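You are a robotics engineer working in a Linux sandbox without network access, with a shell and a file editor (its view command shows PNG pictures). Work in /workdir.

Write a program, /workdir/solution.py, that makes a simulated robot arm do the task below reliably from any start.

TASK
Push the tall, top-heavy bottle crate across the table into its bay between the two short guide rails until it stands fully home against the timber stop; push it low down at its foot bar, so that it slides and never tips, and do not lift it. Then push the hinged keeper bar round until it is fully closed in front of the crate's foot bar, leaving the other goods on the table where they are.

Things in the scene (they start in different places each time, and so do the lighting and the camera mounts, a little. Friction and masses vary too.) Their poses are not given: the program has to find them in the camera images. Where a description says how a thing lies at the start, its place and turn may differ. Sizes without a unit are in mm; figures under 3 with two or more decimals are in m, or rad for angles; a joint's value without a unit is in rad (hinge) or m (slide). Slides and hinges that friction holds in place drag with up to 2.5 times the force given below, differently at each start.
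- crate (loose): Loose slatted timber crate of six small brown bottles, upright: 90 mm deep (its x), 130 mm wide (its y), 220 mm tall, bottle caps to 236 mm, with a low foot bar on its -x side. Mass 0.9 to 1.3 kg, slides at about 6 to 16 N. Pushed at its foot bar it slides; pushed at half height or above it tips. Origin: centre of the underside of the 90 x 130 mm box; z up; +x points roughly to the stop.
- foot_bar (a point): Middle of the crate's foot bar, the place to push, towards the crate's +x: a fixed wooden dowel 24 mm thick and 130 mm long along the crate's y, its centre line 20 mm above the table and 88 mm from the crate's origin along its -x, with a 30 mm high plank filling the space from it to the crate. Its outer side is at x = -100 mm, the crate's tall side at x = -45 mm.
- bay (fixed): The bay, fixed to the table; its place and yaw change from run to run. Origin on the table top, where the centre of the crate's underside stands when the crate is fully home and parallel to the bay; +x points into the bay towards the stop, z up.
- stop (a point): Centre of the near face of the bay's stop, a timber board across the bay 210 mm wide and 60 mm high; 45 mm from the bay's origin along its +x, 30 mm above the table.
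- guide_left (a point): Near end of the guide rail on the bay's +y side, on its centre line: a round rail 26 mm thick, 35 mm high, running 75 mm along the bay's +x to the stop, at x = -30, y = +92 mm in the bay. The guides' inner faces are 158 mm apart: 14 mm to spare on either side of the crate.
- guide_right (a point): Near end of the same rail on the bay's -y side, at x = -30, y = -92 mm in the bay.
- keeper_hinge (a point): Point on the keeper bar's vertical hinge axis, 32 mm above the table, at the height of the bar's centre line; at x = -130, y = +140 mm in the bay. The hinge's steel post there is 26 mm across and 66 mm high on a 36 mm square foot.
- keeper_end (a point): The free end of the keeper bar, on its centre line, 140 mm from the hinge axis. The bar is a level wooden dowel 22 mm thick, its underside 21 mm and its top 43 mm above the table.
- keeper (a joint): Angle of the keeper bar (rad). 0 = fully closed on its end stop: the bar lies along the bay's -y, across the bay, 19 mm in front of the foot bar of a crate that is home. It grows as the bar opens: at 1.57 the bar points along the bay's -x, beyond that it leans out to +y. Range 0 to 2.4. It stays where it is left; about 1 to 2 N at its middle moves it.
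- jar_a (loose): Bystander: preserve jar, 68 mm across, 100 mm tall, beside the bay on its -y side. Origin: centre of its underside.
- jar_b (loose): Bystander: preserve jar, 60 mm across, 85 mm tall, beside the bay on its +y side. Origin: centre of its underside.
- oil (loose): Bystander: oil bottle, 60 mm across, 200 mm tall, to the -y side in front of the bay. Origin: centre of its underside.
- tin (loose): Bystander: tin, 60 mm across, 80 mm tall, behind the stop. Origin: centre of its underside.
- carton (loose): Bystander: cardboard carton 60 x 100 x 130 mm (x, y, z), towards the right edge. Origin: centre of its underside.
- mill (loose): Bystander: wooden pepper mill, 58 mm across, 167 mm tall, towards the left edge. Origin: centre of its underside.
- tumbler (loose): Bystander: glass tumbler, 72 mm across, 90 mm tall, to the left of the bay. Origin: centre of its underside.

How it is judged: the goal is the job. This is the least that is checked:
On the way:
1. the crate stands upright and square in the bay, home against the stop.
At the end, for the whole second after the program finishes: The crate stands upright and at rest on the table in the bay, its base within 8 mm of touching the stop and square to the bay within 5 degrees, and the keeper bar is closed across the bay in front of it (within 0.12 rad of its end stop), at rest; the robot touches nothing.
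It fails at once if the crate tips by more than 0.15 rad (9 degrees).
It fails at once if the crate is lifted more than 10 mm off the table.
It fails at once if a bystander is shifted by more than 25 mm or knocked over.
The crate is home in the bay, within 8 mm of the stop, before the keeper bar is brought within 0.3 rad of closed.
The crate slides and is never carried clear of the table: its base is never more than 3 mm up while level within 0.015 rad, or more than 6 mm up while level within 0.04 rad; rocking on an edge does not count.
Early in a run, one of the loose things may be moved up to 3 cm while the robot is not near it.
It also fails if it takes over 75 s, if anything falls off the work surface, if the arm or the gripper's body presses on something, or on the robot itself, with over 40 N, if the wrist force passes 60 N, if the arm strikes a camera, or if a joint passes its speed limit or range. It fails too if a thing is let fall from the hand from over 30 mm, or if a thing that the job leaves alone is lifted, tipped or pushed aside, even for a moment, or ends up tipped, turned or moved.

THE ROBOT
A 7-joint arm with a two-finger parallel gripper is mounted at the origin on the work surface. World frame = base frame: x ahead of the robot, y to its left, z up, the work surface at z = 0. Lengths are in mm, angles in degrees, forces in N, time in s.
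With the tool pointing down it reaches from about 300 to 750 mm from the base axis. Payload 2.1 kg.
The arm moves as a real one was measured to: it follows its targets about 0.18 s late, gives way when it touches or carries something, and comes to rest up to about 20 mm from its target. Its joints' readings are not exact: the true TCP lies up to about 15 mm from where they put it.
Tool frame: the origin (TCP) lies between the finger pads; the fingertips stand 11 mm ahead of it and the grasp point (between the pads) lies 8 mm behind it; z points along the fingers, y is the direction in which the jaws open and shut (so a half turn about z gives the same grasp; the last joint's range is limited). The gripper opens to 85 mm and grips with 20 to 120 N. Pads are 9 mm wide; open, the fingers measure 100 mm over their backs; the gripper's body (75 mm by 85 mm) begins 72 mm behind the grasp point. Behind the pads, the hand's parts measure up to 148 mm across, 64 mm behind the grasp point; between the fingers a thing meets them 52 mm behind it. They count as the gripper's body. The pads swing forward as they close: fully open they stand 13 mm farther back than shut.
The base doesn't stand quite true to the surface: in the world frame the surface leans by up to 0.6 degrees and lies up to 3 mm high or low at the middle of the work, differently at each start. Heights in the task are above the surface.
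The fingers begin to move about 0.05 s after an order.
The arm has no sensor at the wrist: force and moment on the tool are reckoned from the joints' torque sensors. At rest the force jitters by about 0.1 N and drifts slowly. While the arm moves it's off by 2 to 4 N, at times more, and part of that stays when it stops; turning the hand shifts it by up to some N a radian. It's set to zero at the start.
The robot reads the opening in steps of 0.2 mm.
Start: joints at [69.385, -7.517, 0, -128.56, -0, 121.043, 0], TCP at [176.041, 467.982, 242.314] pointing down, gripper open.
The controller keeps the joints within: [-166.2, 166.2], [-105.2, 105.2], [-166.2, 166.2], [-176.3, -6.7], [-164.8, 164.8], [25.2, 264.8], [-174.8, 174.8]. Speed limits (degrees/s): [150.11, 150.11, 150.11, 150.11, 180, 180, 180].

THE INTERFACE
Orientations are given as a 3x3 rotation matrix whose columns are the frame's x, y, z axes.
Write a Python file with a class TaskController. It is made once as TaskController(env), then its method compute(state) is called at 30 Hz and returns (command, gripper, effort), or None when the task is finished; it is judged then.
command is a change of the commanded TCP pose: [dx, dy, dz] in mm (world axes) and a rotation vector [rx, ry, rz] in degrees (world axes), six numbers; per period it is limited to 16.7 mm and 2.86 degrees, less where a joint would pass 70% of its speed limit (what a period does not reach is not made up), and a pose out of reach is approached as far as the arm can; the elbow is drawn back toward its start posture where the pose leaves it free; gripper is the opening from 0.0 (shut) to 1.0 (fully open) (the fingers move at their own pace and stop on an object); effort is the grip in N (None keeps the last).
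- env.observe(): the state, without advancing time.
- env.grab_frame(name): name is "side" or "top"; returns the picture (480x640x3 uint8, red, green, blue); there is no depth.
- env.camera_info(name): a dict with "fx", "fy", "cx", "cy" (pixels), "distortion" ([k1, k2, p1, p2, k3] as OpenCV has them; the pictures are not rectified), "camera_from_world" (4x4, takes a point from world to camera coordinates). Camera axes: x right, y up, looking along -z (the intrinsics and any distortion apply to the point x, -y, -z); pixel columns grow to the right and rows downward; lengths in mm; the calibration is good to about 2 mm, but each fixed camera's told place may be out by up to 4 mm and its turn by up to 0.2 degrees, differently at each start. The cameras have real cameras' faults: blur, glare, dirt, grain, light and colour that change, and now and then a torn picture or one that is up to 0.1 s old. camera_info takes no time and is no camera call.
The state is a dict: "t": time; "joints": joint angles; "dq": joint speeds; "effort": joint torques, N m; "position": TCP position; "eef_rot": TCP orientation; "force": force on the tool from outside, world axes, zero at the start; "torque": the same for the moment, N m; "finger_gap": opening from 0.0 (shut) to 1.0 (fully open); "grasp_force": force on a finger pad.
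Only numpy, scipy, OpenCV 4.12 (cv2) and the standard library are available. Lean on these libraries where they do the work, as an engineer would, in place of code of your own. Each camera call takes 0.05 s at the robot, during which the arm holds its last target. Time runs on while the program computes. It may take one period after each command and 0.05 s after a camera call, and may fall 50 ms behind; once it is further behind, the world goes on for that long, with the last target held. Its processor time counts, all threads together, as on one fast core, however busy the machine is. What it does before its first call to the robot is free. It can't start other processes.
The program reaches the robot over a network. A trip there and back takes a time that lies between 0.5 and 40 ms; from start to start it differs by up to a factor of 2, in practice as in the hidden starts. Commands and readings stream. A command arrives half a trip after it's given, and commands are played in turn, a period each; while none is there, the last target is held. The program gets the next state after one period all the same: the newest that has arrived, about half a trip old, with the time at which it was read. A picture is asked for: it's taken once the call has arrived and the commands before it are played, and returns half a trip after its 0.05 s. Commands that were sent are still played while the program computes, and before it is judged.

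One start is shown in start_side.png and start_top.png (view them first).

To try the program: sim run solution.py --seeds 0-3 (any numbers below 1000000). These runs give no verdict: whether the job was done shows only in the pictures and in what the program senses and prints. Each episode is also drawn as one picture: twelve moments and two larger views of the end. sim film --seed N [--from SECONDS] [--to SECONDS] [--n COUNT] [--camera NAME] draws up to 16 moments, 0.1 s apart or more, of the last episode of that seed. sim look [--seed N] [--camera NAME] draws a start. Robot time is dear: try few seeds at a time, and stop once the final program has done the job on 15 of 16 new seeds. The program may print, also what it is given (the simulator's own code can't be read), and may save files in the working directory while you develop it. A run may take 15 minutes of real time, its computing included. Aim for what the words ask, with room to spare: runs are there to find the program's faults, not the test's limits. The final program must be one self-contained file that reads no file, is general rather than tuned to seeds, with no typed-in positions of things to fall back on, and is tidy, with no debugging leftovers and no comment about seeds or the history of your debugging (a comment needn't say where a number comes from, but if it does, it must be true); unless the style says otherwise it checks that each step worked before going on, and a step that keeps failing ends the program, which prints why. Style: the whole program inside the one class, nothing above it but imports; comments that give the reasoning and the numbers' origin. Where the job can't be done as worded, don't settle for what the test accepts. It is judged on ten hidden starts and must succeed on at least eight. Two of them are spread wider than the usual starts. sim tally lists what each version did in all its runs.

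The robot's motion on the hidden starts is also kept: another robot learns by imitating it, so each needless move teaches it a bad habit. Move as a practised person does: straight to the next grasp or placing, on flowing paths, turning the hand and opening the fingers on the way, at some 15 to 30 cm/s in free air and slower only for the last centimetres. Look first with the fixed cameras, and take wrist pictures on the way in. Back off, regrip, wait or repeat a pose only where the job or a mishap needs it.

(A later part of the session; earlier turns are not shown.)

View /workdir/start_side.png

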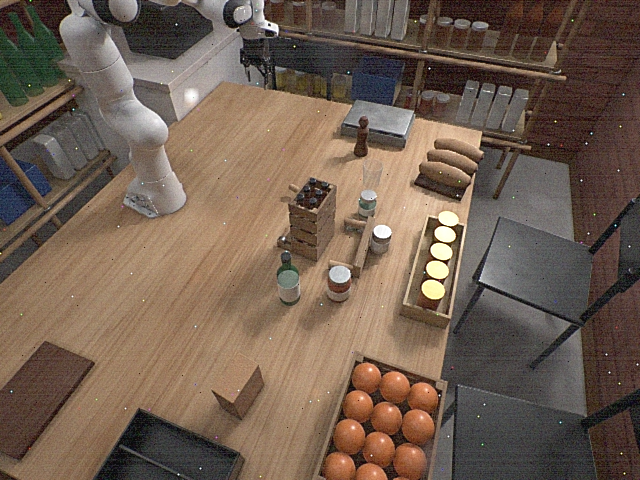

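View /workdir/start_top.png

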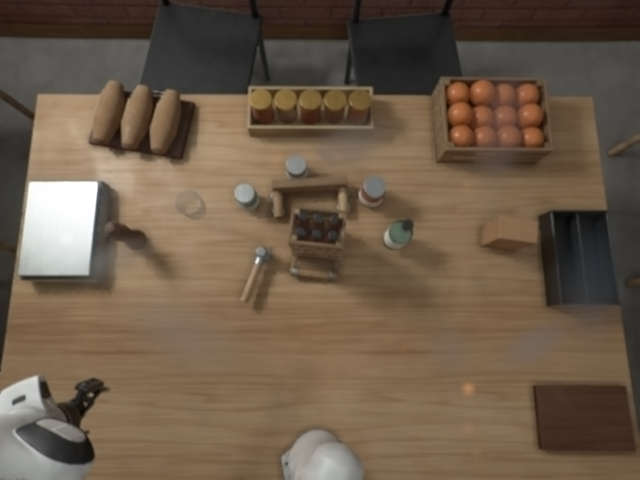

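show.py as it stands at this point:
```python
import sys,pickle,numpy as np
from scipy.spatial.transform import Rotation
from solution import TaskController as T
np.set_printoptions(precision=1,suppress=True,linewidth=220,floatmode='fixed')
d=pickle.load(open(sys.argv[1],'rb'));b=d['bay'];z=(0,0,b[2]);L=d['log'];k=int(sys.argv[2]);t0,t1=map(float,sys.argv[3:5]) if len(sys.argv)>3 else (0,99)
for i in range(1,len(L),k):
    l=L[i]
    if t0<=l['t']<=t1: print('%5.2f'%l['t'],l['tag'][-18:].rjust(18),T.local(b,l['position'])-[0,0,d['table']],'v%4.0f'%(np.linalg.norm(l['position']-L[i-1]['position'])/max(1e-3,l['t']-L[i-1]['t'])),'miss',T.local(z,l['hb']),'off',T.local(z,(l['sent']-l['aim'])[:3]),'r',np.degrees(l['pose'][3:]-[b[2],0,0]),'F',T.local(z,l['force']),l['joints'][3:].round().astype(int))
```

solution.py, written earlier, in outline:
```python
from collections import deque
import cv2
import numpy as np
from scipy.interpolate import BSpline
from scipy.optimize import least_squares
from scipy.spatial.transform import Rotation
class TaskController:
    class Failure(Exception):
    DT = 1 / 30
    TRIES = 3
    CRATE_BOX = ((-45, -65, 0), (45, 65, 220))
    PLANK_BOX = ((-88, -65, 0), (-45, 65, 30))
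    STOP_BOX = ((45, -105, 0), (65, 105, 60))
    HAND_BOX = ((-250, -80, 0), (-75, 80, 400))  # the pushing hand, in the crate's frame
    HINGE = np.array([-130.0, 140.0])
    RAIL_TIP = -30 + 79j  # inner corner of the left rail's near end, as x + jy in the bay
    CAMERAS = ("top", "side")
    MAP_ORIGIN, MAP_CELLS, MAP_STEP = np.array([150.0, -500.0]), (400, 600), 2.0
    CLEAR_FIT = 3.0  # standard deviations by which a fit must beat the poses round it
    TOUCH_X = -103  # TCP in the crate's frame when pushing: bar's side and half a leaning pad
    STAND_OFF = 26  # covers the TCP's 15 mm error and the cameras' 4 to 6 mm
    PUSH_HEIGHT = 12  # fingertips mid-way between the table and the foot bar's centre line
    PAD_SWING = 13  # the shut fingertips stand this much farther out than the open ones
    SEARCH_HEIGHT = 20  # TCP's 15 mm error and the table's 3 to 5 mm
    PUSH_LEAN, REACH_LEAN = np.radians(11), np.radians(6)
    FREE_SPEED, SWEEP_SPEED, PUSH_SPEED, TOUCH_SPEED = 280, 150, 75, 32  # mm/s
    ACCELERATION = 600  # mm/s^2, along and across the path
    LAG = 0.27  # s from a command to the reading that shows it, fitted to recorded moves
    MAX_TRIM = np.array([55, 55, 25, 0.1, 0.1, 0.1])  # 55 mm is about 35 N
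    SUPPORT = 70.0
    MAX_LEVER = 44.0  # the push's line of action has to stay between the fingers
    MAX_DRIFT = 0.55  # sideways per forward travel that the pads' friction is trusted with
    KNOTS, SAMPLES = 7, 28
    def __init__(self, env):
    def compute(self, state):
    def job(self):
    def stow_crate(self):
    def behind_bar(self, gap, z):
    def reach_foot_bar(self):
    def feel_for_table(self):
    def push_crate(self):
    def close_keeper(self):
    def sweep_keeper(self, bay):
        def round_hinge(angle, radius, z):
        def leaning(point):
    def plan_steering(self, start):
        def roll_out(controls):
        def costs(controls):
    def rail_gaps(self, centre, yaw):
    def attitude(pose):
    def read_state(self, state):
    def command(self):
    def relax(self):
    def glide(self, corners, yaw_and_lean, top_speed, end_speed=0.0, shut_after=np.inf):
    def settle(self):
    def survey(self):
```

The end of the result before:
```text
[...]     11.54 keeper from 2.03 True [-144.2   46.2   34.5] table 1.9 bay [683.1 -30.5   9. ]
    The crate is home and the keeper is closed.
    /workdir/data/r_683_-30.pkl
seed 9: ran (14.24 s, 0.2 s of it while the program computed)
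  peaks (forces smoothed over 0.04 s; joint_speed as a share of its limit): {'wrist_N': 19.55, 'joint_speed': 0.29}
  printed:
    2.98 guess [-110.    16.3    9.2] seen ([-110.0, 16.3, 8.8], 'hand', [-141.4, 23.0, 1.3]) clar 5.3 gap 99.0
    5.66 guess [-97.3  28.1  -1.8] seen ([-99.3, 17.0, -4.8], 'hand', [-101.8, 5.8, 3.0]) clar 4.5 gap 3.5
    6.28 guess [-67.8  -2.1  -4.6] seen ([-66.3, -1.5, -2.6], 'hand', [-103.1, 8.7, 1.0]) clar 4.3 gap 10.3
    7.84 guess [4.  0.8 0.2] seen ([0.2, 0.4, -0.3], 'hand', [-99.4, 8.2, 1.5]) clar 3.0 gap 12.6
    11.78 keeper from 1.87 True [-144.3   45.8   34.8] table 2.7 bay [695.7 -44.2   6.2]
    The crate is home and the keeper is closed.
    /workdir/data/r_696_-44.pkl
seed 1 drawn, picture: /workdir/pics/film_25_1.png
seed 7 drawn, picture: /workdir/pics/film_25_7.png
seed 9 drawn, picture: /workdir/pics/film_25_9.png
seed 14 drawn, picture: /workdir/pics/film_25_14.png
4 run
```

```bash
cd /workdir; sim film --seed 9 --from 4.5 --to 12 --n 12 --camera side; python3 show.py data/r_696_-44.pkl 3 3.3 8.5; python3 show.py data/r_650_84.pkl 4 3.3 10.3
cat > a3.py <<'E'
import glob,pickle,numpy as np
from solution import *
np.set_printoptions(precision=2,suppress=True,linewidth=200)
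class E:
    def camera_info(s,n):return d['info'][n]
    def grab_frame(s,n):return s.f
rng=np.random.default_rng(0)
for f in glob.glob('data/r_*.pkl'):
    d=pickle.load(open(f,'rb'));e=E();c=TaskController(e);c.prepare_cameras()
    for t,n,fr in d['pics']:
        e.f=fr;m=c.look([n]);g=c.spot_crate(m) if n=='top' else g
        sol=lambda g:c.crate_solids(g)+[(g,c.HAND_BOX)]
        def ev(g):
            p,z=c.fit(m,c.crate_edges,sol(g),g,12,8);ed=c.visible_edges(c.eye[n],c.crate_edges,p,sol(p));sh=np.r_[[[0,0]],np.mgrid[-12:13:6,-12:13:6].reshape(2,-1).T]
            s=c.contrast(c.eye[n],m[n],c.place(p,ed),sh,2.5);return [z,s[0]/s[1:].mean()]
        print(n,'%.1f'%t,np.array(ev(g)),np.max([ev(g+[40*np.cos(a),40*np.sin(a),0]) for a in range(6)],0))
E
python3 a3.py
```

View /workdir/pics/film_25_9.png

```text
picture: /workdir/pics/part_1_9.png
 3.39 ach_foot_bar/glide [-244.1   -2.4   84.0] v  72 miss [ 6.7 -1.8  1.0] off [ 5.3 -3.4  0.9] r [8.8 6.1 0.1] F [-2.3 -3.0 -1.4] [-150    4  154  -29]
 3.49 ach_foot_bar/glide [-241.4   -0.0   75.3] v 105 miss [ 4.0 -3.8 -2.9] off [ 5.4 -3.6  0.8] r [8.7 6.6 0.5] F [-1.2 -2.4 -1.0] [-150    8  156  -32]
 3.59 ach_foot_bar/glide [-239.9    0.9   62.8] v 136 miss [ 2.4 -4.4 -5.7] off [ 5.5 -4.0  0.2] r [8.7 6.8 0.6] F [-1.4 -1.4 -0.1] [-150   12  158  -35]
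 3.69 ate/feel_for_table [-239.6    0.4   47.8] v 155 miss [ 2.2 -3.8 -5.9] off [ 5.7 -4.4 -0.3] r [8.7 6.7 0.4] F [-2.4 -1.7 -0.8] [-150   16  160  -37]
 3.79 ate/feel_for_table [-240.3   -0.8   32.7] v 146 miss [ 2.8 -2.6 -4.3] off [ 6.0 -4.7 -0.9] r [8.7 6.3 0.1] F [-1.6 -3.4 -3.2] [-149   19  162  -39]
 3.89 ate/feel_for_table [-241.0   -2.2   20.8] v 104 miss [ 3.5 -1.2 -1.2] off [ 6.9 -5.0 -1.2] r [ 8.8  5.8 -0.2] F [-0.7 -2.4 -2.2] [-149   20  163  -40]
 3.99 ate/feel_for_table [-240.7   -3.0   13.6] v  58 miss [ 3.2 -0.3  1.7] off [ 7.8 -4.9 -0.5] r [ 8.8  5.4 -0.4] F [-1.1  0.2 -1.4] [-148   20  164  -41]
 4.09 ate/feel_for_table [-239.5   -3.5    9.9] v  32 miss [2.0 0.1 2.1] off [ 8.1 -4.8  0.3] r [ 8.8  5.4 -0.3] F [-0.6  1.5 -1.8] [-148   21  164  -41]
 4.19 ate/feel_for_table [-238.0   -3.7    8.1] v  21 miss [0.5 0.4 0.8] off [ 8.0 -4.7  0.3] r [ 8.8  5.6 -0.2] F [-2.0  0.4 -2.3] [-148   21  165  -41]
 4.29 ate/feel_for_table [-237.0   -4.0    6.7] v  16 miss [-0.5  0.6 -1.0] off [ 7.8 -4.6 -0.2] r [ 8.8  5.8 -0.1] F [-2.4  0.4 -0.8] [-148   22  165  -42]
 4.39 ate/feel_for_table [-236.7   -4.1    4.8] v  21 miss [-0.7  0.7 -2.4] off [ 7.6 -4.4 -0.9] r [8.8 6.0 0.0] F [-2.7  0.4 -0.3] [-148   22  165  -42]
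 4.49 ate/feel_for_table [-236.9   -3.9    2.1] v  31 miss [-0.6  0.6 -2.8] off [ 7.5 -4.3 -1.6] r [8.8 6.1 0.0] F [-2.9  0.3 -0.6] [-148   23  166  -43]
 4.59   push_crate/glide [-236.7   -3.8   -0.0] v   7 miss [-0.8  0.4 -3.9] off [ 2.5 -1.4 -1.4] r [8.7 6.2 0.0] F [-13.8   1.1  20.2] [-148   23  166  -43]
 4.69   push_crate/glide [-236.5   -3.9    0.2] v   6 miss [-1.0  0.5 -7.4] off [ 0.5 -0.3  2.0] r [8.4 6.4 0.2] F [-11.5   1.2  17.1] [-148   23  166  -43]
 4.79   push_crate/glide [-236.5   -3.8    0.6] v   1 miss [-0.6  0.4 -6.6] off [ 0.1 -0.1  2.8] r [8.4 6.4 0.3] F [-6.2 -1.5  5.2] [-148   23  166  -43]
 4.89   push_crate/glide [-235.2   -3.3    1.3] v  31 miss [ 0.3 -0.0  1.4] off [ 0.0 -0.0  3.0] r [8.4 6.6 0.2] F [-2.0 -1.8  0.4] [-148   23  167  -43]
 4.99   push_crate/glide [-230.2   -1.6    3.6] v  67 miss [ 0.2 -0.8  3.4] off [ 0.0 -0.0  3.0] r [ 8.5  7.5 -0.0] F [-3.1 -2.0 -0.8] [-148   23  168  -43]
 5.09 w_crate/push_crate [-224.2    0.9    6.3] v  67 miss [ 0.7 -2.2  3.8] off [ 0.0 -0.0  3.0] r [ 8.3  8.8 -0.1] F [-2.4 -1.0 -1.0] [-148   25  169  -44]
 5.19 w_crate/push_crate [-219.7    2.8    8.2] v  46 miss [ 3.2 -3.0  3.4] off [ 0.8 -1.0  4.2] r [ 8.2  9.7 -0.1] F [-3.6 -1.7 -1.9] [-148   26  169  -44]
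 5.29 w_crate/push_crate [-216.3    5.0    9.6] v  49 miss [ 4.8 -0.8  2.4] off [ 2.2 -1.2  4.8] r [ 6.7 10.2 -0.1] F [-4.3 -2.8 -1.1] [-148   26  170  -42]
 5.39 w_crate/push_crate [-212.7   11.7   10.6] v  92 miss [4.1 0.8 1.3] off [ 2.9 -0.8  4.8] r [ 3.8 10.5  0.2] F [-2.8 -3.6 -4.0] [-148   26  171  -39]
 5.49 w_crate/push_crate [-207.5   20.7   12.3] v 107 miss [ 2.4 -0.4 -0.5] off [ 3.2 -0.8  4.6] r [ 1.0 11.0  0.4] F [-4.0 -3.5 -3.9] [-148   25  171  -34]
 5.59 w_crate/push_crate [-202.7   28.5   14.0] v  81 miss [ 2.5 -3.7 -2.4] off [ 3.6 -1.8  4.0] r [-1.0 11.4  0.4] F [-4.2 -0.8 -1.4] [-148   24  172  -30]
 5.78 w_crate/push_crate [-196.3   30.5   14.7] v  33 miss [ 8.7 -8.7 -3.5] off [ 5.2 -3.8  3.1] r [-2.3 11.7  0.4] F [-5.3  0.1 -1.0] [-147   23  172  -27]
 5.88 w_crate/push_crate [-191.8   27.2   14.7] v  56 miss [10.1 -9.4 -3.7] off [ 7.8 -6.1  2.2] r [-2.5 11.9  0.3] F [-6.3  0.1 -2.4] [-146   23  172  -27]
 5.98 w_crate/push_crate [-187.3   23.3   14.8] v  63 miss [ 8.7 -7.5 -3.9] off [10.1 -8.1  1.2] r [-2.5 12.2  0.1] F [-6.6  2.0 -1.5] [-145   22  172  -27]
 6.08 w_crate/push_crate [-181.8   19.2   14.9] v  70 miss [ 5.9 -4.5 -4.0] off [10.9 -8.5  0.4] r [-2.4 12.4 -0.1] F [-6.2  0.9  0.1] [-145   22  172  -27]
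 6.18 w_crate/push_crate [-175.5   15.5   14.8] v  75 miss [ 2.9 -2.0 -4.0] off [11.1 -8.6 -0.4] r [-2.2 12.7 -0.1] F [-6.4  1.0 -0.8] [-144   21  172  -27]
 6.28 w_crate/push_crate [-168.9   11.9   14.6] v  77 miss [ 0.6 -0.2 -3.9] off [11.1 -8.6 -1.2] r [-1.6 13.0 -0.2] F [-5.9 -1.3 -0.1] [-142   21  172  -28]
 6.47 w_crate/push_crate [-156.8    5.1   14.4] v  64 miss [-0.1  3.2 -4.1] off [11.0 -7.6 -2.4] r [-0.0 13.4 -0.3] F [-4.8 -0.9  1.3] [-140   20  171  -30]
 6.58 w_crate/push_crate [-152.3    3.4   14.3] v  44 miss [-0.4  4.4 -4.1] off [11.0 -6.3 -3.4] r [ 0.3 13.5 -0.3] F [-6.3 -0.3  2.1] [-139   20  171  -30]
 6.67 w_crate/push_crate [-147.6    3.1   14.1] v  51 miss [-1.0  5.0 -4.1] off [10.6 -5.3 -4.3] r [ 0.7 13.6 -0.3] F [-6.3 -1.6  2.7] [-138   20  171  -30]
 6.78 w_crate/push_crate [-141.5    3.2   13.9] v  66 miss [-0.4  5.6 -4.1] off [10.5 -4.2 -5.0] r [ 1.1 13.7 -0.4] F [-7.9 -2.1  2.7] [-137   19  171  -30]
 6.88 w_crate/push_crate [-134.5    3.7   13.6] v  72 miss [-0.2  5.7 -4.0] off [10.6 -3.0 -5.9] r [ 1.6 13.9 -0.5] F [-7.6 -3.5  2.9] [-136   19  170  -30]
 6.97 w_crate/push_crate [-127.3    4.4   12.7] v  73 miss [-0.1  5.2 -3.3] off [10.6 -1.9 -6.5] r [ 2.0 14.1 -0.5] F [-7.5 -3.2  3.3] [-135   19  170  -30]
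 7.08 w_crate/push_crate [-120.2    5.5   11.3] v  72 miss [ 0.1  4.2 -2.2] off [10.6 -1.1 -6.9] r [ 2.0 14.1 -0.5] F [-7.1 -3.1  2.5] [-134   18  170  -29]
 7.17 w_crate/push_crate [-113.9    6.8    9.7] v  63 miss [ 0.1  2.9 -0.7] off [10.6 -0.6 -6.9] r [ 1.9 14.1 -0.4] F [-5.7 -3.4  1.8] [-133   18  169  -29]
 7.28 w_crate/push_crate [-108.6    7.8    8.4] v  52 miss [-0.1  1.8  0.6] off [10.6 -0.3 -6.7] r [ 1.8 14.0 -0.2] F [-6.2 -0.9  0.5] [-131   18  169  -28]
 7.38 w_crate/push_crate [-104.2    8.5    7.7] v  42 miss [-0.4  1.0  1.3] off [10.4 -0.1 -6.3] r [ 1.6 14.0 -0.1] F [-6.4 -3.2  2.1] [-131   17  169  -27]
 7.47 w_crate/push_crate [-100.5    9.1    7.6] v  35 miss [-0.7  0.4  1.4] off [10.3 -0.1 -6.0] r [ 1.4 14.0 -0.0] F [-7.1 -2.2  1.1] [-130   17  168  -27]
 7.58 w_crate/push_crate [-99.3   9.2   7.4] v   5 miss [1.3 0.3 1.6] off [10.5 -0.1 -5.6] r [ 1.3 13.7  0.1] F [-9.9 -1.9  4.6] [-129   16  168  -26]
 7.67 w_crate/push_crate [-99.3   9.2   7.5] v   1 miss [4.5 0.3 1.5] off [11.9  0.0 -5.3] r [ 1.2 13.5  0.2] F [-10.8  -2.6   3.8] [-129   16  167  -26]
 7.78 w_crate/push_crate [-99.2   9.2   7.5] v   1 miss [7.6 0.3 1.5] off [14.0  0.1 -4.9] r [ 1.2 13.2  0.2] F [-12.8  -2.6   5.2] [-129   15  167  -25]
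 7.97 sweep_keeper/glide [-99.1   9.1   7.6] v   1 miss [13.9  0.3  1.4] off [11.4  0.1 -1.2] r [ 1.2 12.6  0.3] F [-17.4  -2.6   6.9] [-129   14  166  -25]
 8.07 sweep_keeper/glide [-99.2   9.0   7.6] v   3 miss [13.9  0.3  1.3] off [ 2.5  0.0 -0.3] r [ 1.1 12.5  0.4] F [-16.3  -2.3   6.2] [-128   14  166  -24]
 8.18 sweep_keeper/glide [-99.7   9.0   7.1] v   4 miss [5.7 0.2 1.1] off [ 0.5  0.0 -0.1] r [ 1.1 12.5  0.4] F [-8.7 -1.9  4.2] [-129   14  166  -24]
 8.28 sweep_keeper/glide [-100.5    9.3    6.6] v  17 miss [-2.1 -0.1  2.1] off [ 0.1  0.0 -0.0] r [ 1.0 13.1  0.3] F [-2.5 -2.0 -1.8] [-129   14  167  -24]
 8.38 sweep_keeper/glide [-105.6   10.8    5.5] v  75 miss [-5.0 -0.8  6.4] off [ 0.0  0.0 -0.0] r [ 0.9 13.4  0.2] F [-2.2 -2.1 -2.1] [-131   14  168  -24]
 8.47 sweep_keeper/glide [-115.8   14.2    7.8] v 130 miss [-7.3 -1.3 10.9] off [-0.4 -0.1  0.7] r [ 1.1 13.2  0.3] F [-1.8 -3.1 -3.9] [-133   14  169  -24]
 3.33 ate/feel_for_table [-262.8   -6.4   14.1] v  72 miss [6.2 0.6 2.1] off [ 4.7 -0.8 -0.7] r [ 6.8  6.0 -0.3] F [ 0.5 -1.1  0.4] [-160   -5  170   20]
 3.46 ate/feel_for_table [-262.6   -6.9    9.3] v  24 miss [6.0 1.1 2.5] off [ 6.6 -0.4  0.4] r [ 7.0  5.9 -0.3] F [-0.2 -2.3  0.3] [-160   -4  171   19]
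 3.59 ate/feel_for_table [-259.8   -6.8    8.0] v  24 miss [ 3.2  1.0 -0.5] off [ 7.3 -0.1  0.0] r [ 7.3  6.0 -0.1] F [-1.9 -2.5  0.9] [-160   -3  171   18]
 3.73 ate/feel_for_table [-257.4   -6.5    6.4] v  22 miss [ 0.9  0.7 -3.1] off [ 7.4  0.1 -1.1] r [7.6 6.1 0.0] F [-2.3 -3.2 -0.4] [-160   -3  172   17]
 3.86 ate/feel_for_table [-256.7   -6.2    2.6] v  35 miss [ 0.2  0.4 -3.5] off [ 7.4  0.2 -2.2] r [7.7 6.2 0.0] F [-1.1 -2.7 -0.5] [-159   -2  172   16]
 3.99   push_crate/glide [-256.4   -5.9   -0.1] v   8 miss [-0.2  0.1 -5.2] off [1.6 0.1 0.2] r [8.1 6.2 0.1] F [-7.2 -4.6 11.8] [-159   -2  173   16]
 4.12   push_crate/glide [-256.2   -5.9    0.1] v   4 miss [-0.4  0.0 -6.8] off [0.2 0.0 2.6] r [8.2 6.3 0.1] F [-5.1 -4.1  6.2] [-159   -2  173   16]
 4.26   push_crate/glide [-254.4   -5.7    1.4] v  38 miss [-0.1  0.1  1.3] off [0.0 0.0 3.0] r [ 8.7  6.7 -0.2] F [-1.7 -2.9 -0.8] [-159   -3  173   17]
 4.39 w_crate/push_crate [-246.8   -4.7    5.5] v  73 miss [-0.6  0.1  2.6] off [0.0 0.0 3.0] r [ 8.8  8.4 -0.4] F [-1.3 -1.0 -0.6] [-159   -7  175   20]
 4.53 w_crate/push_crate [-239.7   -4.0    9.1] v  49 miss [1.7 0.8 2.1] off [0.3 0.2 3.5] r [ 8.7  9.9 -0.3] F [-0.2 -1.0  0.3] [-159  -10  176   22]
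 4.66 w_crate/push_crate [-234.1   -1.9   12.3] v  66 miss [ 4.5  1.7 -0.4] off [1.9 0.8 3.6] r [ 6.8 10.7 -0.1] F [-1.0 -1.1 -0.4] [-159  -11  176   25]
 4.79 w_crate/push_crate [-228.0    6.4   16.6] v  82 miss [ 4.5 -0.3 -4.9] off [3.1 0.7 1.9] r [ 4.0 11.5  0.4] F [-1.9 -3.2  2.2] [-158  -13  176   30]
 4.92 w_crate/push_crate [-223.5   14.2   17.2] v  64 miss [ 6.6 -2.3 -5.6] off [ 4.9 -0.1  0.2] r [ 1.2 11.8  0.7] F [-2.2 -3.4  2.5] [-157  -14  176   34]
 5.22 w_crate/push_crate [-205.3   24.8   16.3] v  71 miss [ 4.7 -4.5 -5.2] off [ 6.9 -1.5 -1.5] r [-3.7 12.2  0.7] F [-4.8 -2.2  3.4] [-153  -14  174   41]
 5.36 w_crate/push_crate [-200.3   24.6   14.8] v  30 miss [ 3.3 -4.2 -3.8] off [ 8.4 -3.2 -3.1] r [-4.2 12.3  0.5] F [-5.0 -2.4  3.6] [-152  -14  174   41]
 5.49 w_crate/push_crate [-195.8   22.9   13.7] v  49 miss [ 2.1 -4.2 -2.8] off [ 8.7 -4.3 -3.6] r [-4.4 12.4  0.4] F [-5.4  0.4  2.1] [-151  -14  174   41]
 5.71 w_crate/push_crate [-182.1   13.8   12.3] v  85 miss [ 1.0 -1.5 -1.9] off [ 9.1 -5.0 -4.2] r [-3.1 12.7 -0.1] F [-2.5 -0.7  4.1] [-150  -14  174   38]
 5.84 w_crate/push_crate [-174.6    7.4   11.2] v  59 miss [ 0.4  1.9 -0.9] off [ 9.2 -4.3 -4.6] r [-2.2 12.8 -0.5] F [-3.2 -0.3  2.5] [-149  -14  174   36]
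 5.97 w_crate/push_crate [-169.4    3.9   10.0] v  47 miss [-0.0  3.6  0.1] off [ 9.1 -3.0 -4.4] r [-0.7 12.8 -0.7] F [-4.3 -1.9  3.6] [-148  -13  174   34]
 6.11 w_crate/push_crate [-162.6    1.1    9.8] v  61 miss [1.1 4.2 0.0] off [ 9.4 -1.9 -4.4] r [ 0.7 12.8 -0.7] F [-4.1 -2.1  3.3] [-148  -13  174   31]
 6.33 w_crate/push_crate [-148.3   -0.7    9.8] v  69 miss [ 1.7  4.0 -0.4] off [10.0 -0.6 -4.5] r [ 2.0 13.2 -0.5] F [-4.8 -1.6  4.2] [-146  -11  174   28]
 6.46 w_crate/push_crate [-140.5   -0.2    9.4] v  50 miss [ 2.0  3.3 -0.2] off [10.7  0.6 -4.6] r [ 2.2 13.5 -0.5] F [-3.8 -3.3  4.9] [-144  -11  174   27]
 6.59 w_crate/push_crate [-133.5    1.6    9.1] v  61 miss [ 0.7  1.9 -0.1] off [10.9  1.1 -4.6] r [ 2.1 13.8 -0.3] F [-3.6 -3.3  5.9] [-143  -11  174   27]
 6.72 w_crate/push_crate [-123.9    3.7    9.1] v  78 miss [ 0.3  0.3 -0.1] off [10.8  1.0 -4.6] r [ 2.0 14.2 -0.0] F [-2.9 -1.9  2.8] [-142  -10  174   26]
 6.86 w_crate/push_crate [-113.1    5.1    8.9] v  80 miss [-0.8 -0.8  0.1] off [10.6  0.8 -4.6] r [ 2.0 14.6  0.2] F [-2.8 -2.4  3.4] [-140   -9  174   25]
 6.99 w_crate/push_crate [-103.7    5.5    8.8] v  63 miss [-1.4 -1.2  0.2] off [10.1  0.4 -4.5] r [ 2.0 14.7  0.2] F [-4.2 -3.8  3.9] [-139   -9  173   24]
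 7.12 w_crate/push_crate [-96.8   5.4   8.7] v  45 miss [-1.7 -1.3  0.3] off [ 9.6 -0.0 -4.4] r [ 2.0 14.5  0.1] F [-3.6 -2.9  3.9] [-137   -9  173   24]
 7.26 w_crate/push_crate [-96.3   5.6   8.5] v   1 miss [ 2.7 -1.6  0.5] off [10.6 -0.5 -4.2] r [ 1.9 13.9 -0.0] F [-7.5 -2.1  6.0] [-137   -8  171   24]
 7.39 w_crate/push_crate [-96.1   5.7   8.5] v   3 miss [ 6.8 -1.8  0.5] off [13.0 -1.1 -4.1] r [ 1.9 13.5 -0.1] F [-10.1  -1.6   7.6] [-136   -8  171   23]
 7.62 sweep_keeper/glide [-95.8   5.7   8.6] v   1 miss [13.7 -1.8  0.4] off [11.3 -1.2 -1.3] r [ 1.8 12.8 -0.1] F [-14.9  -1.5  10.3] [-136   -8  169   23]
 7.75 sweep_keeper/glide [-96.2   5.8   8.4] v   8 miss [12.1 -1.3  0.5] off [ 1.5 -0.2 -0.2] r [ 1.8 12.6 -0.2] F [-9.9 -2.3  9.4] [-135   -7  169   23]
 7.88 sweep_keeper/glide [-97.1   6.4   7.8] v  19 miss [ 0.6 -0.7  1.4] off [ 0.2 -0.0 -0.0] r [ 2.0 12.9 -0.1] F [-0.1 -2.2  2.3] [-136   -7  170   23]
 8.02 sweep_keeper/glide [-103.9   10.3    6.5] v  88 miss [-3.4 -3.5  6.3] off [ 0.0 -0.0 -0.0] r [ 2.9 13.3  0.1] F [ 1.6 -2.5  0.2] [-137   -8  171   23]
 8.15 sweep_keeper/glide [-118.6   17.0   12.1] v 156 miss [-6.0 -5.3 10.7] off [-0.3 -0.4  0.8] r [ 5.1 13.2 -0.0] F [-0.3 -4.0 -2.2] [-140   -8  172   22]
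 8.28 sweep_keeper/glide [-133.3   32.9   30.4] v 246 miss [-9.6 -8.4 10.4] off [-0.6 -0.7  1.2] r [ 8.3 13.6  0.3] F [ 0.5 -4.6 -1.3] [-142   -8  171   20]
 8.42 sweep_keeper/glide [-146.9   54.3   55.9] v 275 miss [-9.3 -9.6  6.8] off [-0.8 -0.9  1.3] r [12.6 13.6  0.2] F [-1.5 -2.8  0.1] [-143   -8  167   18]
 8.55 sweep_keeper/glide [-158.7   79.9   78.6] v 269 miss [-5.8 -9.2  1.0] off [-1.0 -1.1  1.4] r [17.0 13.5 -0.0] F [ 0.2 -3.8  3.0] [-144   -7  164   16]
 8.68 sweep_keeper/glide [-170.2  110.9   91.3] v 267 miss [ 0.8 -6.5 -1.7] off [-1.0 -1.2  1.4] r [21.5 13.4 -0.1] F [-1.6 -2.5  0.1] [-143   -7  162   14]
 8.82 sweep_keeper/glide [-177.3  144.2   97.2] v 252 miss [ 6.4 -3.3 -4.7] off [-1.0 -1.3  1.3] r [25.8 13.2 -0.2] F [-1.0 -1.4 -0.8] [-140   -6  160   13]
 8.95 sweep_keeper/glide [-180.0  173.5   95.3] v 202 miss [ 8.8 -0.7 -7.2] off [-0.7 -1.3  1.1] r [29.8 13.0 -0.3] F [-0.3 -1.1  2.1] [-137   -6  159   11]
 9.08 sweep_keeper/glide [-180.8  192.2   82.1] v 167 miss [ 9.6  2.0 -5.9] off [-0.0 -1.2  0.6] r [33.1 12.3 -0.4] F [-0.7 -0.1  1.2] [-135   -6  159    9]
 9.22 sweep_keeper/glide [-180.7  201.2   61.0] v 176 miss [ 9.4  5.5 -3.3] off [ 0.8 -0.9  0.3] r [35.5 11.2 -0.4] F [ 0.1 -1.8  0.5] [-133   -6  160    7]
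 9.35 sweep_keeper/glide [-179.5  205.0   39.4] v 151 miss [ 8.2  6.3 -0.4] off [2.1 0.1 0.2] r [36.9 10.7 -0.2] F [-0.5 -1.5 -0.4] [-131   -6  161    6]
 9.48 sweep_keeper/glide [-178.7  207.4   28.6] v  41 miss [5.1 2.7 2.0] off [4.3 1.5 1.0] r [37.3 10.9  0.0] F [-0.2 -0.1  3.5] [-131   -6  163    6]
 9.62 sweep_keeper/glide [-179.2  207.0   28.2] v  14 miss [-5.0 -5.7  1.8] off [3.3 0.4 1.4] r [37.2 11.4  0.1] F [1.6 3.4 3.0] [-132   -6  164    6]
 9.75 sweep_keeper/glide [-184.4  200.4   28.1] v  94 miss [-13.3 -13.6   1.9] off [ 1.4 -1.5  1.6] r [36.7 11.8  0.3] F [0.7 3.0 3.2] [-134   -6  165    6]
 9.88 sweep_keeper/glide [-193.2  184.4   27.8] v 159 miss [-14.3 -15.1   2.2] off [ 0.2 -2.8  1.8] r [35.7 11.7  0.2] F [3.0 2.9 1.2] [-137   -5  167    6]
10.02 sweep_keeper/glide [-199.2  162.4   27.9] v 173 miss [-13.8 -12.4   2.1] off [-1.0 -3.9  2.0] r [34.0 11.6  0.1] F [2.2 3.3 3.0] [-140   -5  168    6]
10.15 sweep_keeper/glide [-201.7  140.1   28.9] v 166 miss [-12.2 -10.1   1.1] off [-2.2 -4.9  2.1] r [31.9 11.5 -0.0] F [ 0.9  3.5 -0.4] [-143   -4  169    6]
10.28 sweep_keeper/glide [-200.8  118.9   30.2] v 157 miss [-9.5 -8.7 -0.2] off [-3.2 -5.8  2.1] r [29.5 11.4  0.0] F [0.7 3.7 1.8] [-145   -4  169    6]
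top 0.0 [4.45 1.52] [3.84 1.34]
side 0.0 [4.23 1.42] [3.15 1.19]
top 2.8 [4.42 1.51] [3.74 1.34]
top 5.4 [4.24 1.5 ] [3.54 1.31]
top 5.9 [4.23 1.48] [3.7  1.28]
top 6.4 [3.84 1.41] [3.47 1.28]
top 7.8 [3.52 1.52] [4.1  1.38]
top 12.9 [2.5 1.1] [2.97 1.21]
side 12.9 [2.98 1.14] [3.38 1.18]
top 0.0 [4.77 1.51] [4.33 1.28]
side 0.0 [3.57 1.5 ] [3.97 1.26]
top 2.9 [4.77 1.51] [4.29 1.26]
top 5.5 [4.8  1.46] [3.57 1.25]
top 6.1 [3.04 1.16] [3.23 1.25]
top 7.7 [2.99 1.19] [3.8  1.16]
top 12.5 [3.85 1.56] [4.41 1.46]
side 12.5 [4.12 1.48] [4.55 1.24]
top 0.0 [3.83 1.41] [3.56 1.22]
side 0.0 [3.89 1.41] [3.58 1.23]
top 2.3 [3.79 1.42] [3.77 1.14]
top 5.0 [3.68 1.35] [3.79 1.27]
side 5.0 [4.01 1.47] [4.54 1.19]
top 5.6 [3.6  1.35] [3.92 1.21]
top 6.2 [4.5  1.43] [3.29 1.22]
top 7.5 [3.8  1.57] [3.62 1.24]
top 12.8 [3.1 1.1] [3.92 1.19]
side 12.8 [3.1  1.17] [3.29 1.22]
top 0.0 [3.81 1.36] [3.44 1.25]
side 0.0 [3.99 1.49] [5.29 1.23]
top 3.0 [3.94 1.35] [3.12 1.23]
top 5.7 [5.15 1.45] [3.73 1.27]
top 6.3 [4.65 1.39] [4.05 1.24]
top 7.8 [3.04 1.39] [3.62 1.25]
top 12.7 [2.99 1.37] [3.51 1.25]
side 12.7 [3.6  1.44] [3.64 1.22]
```

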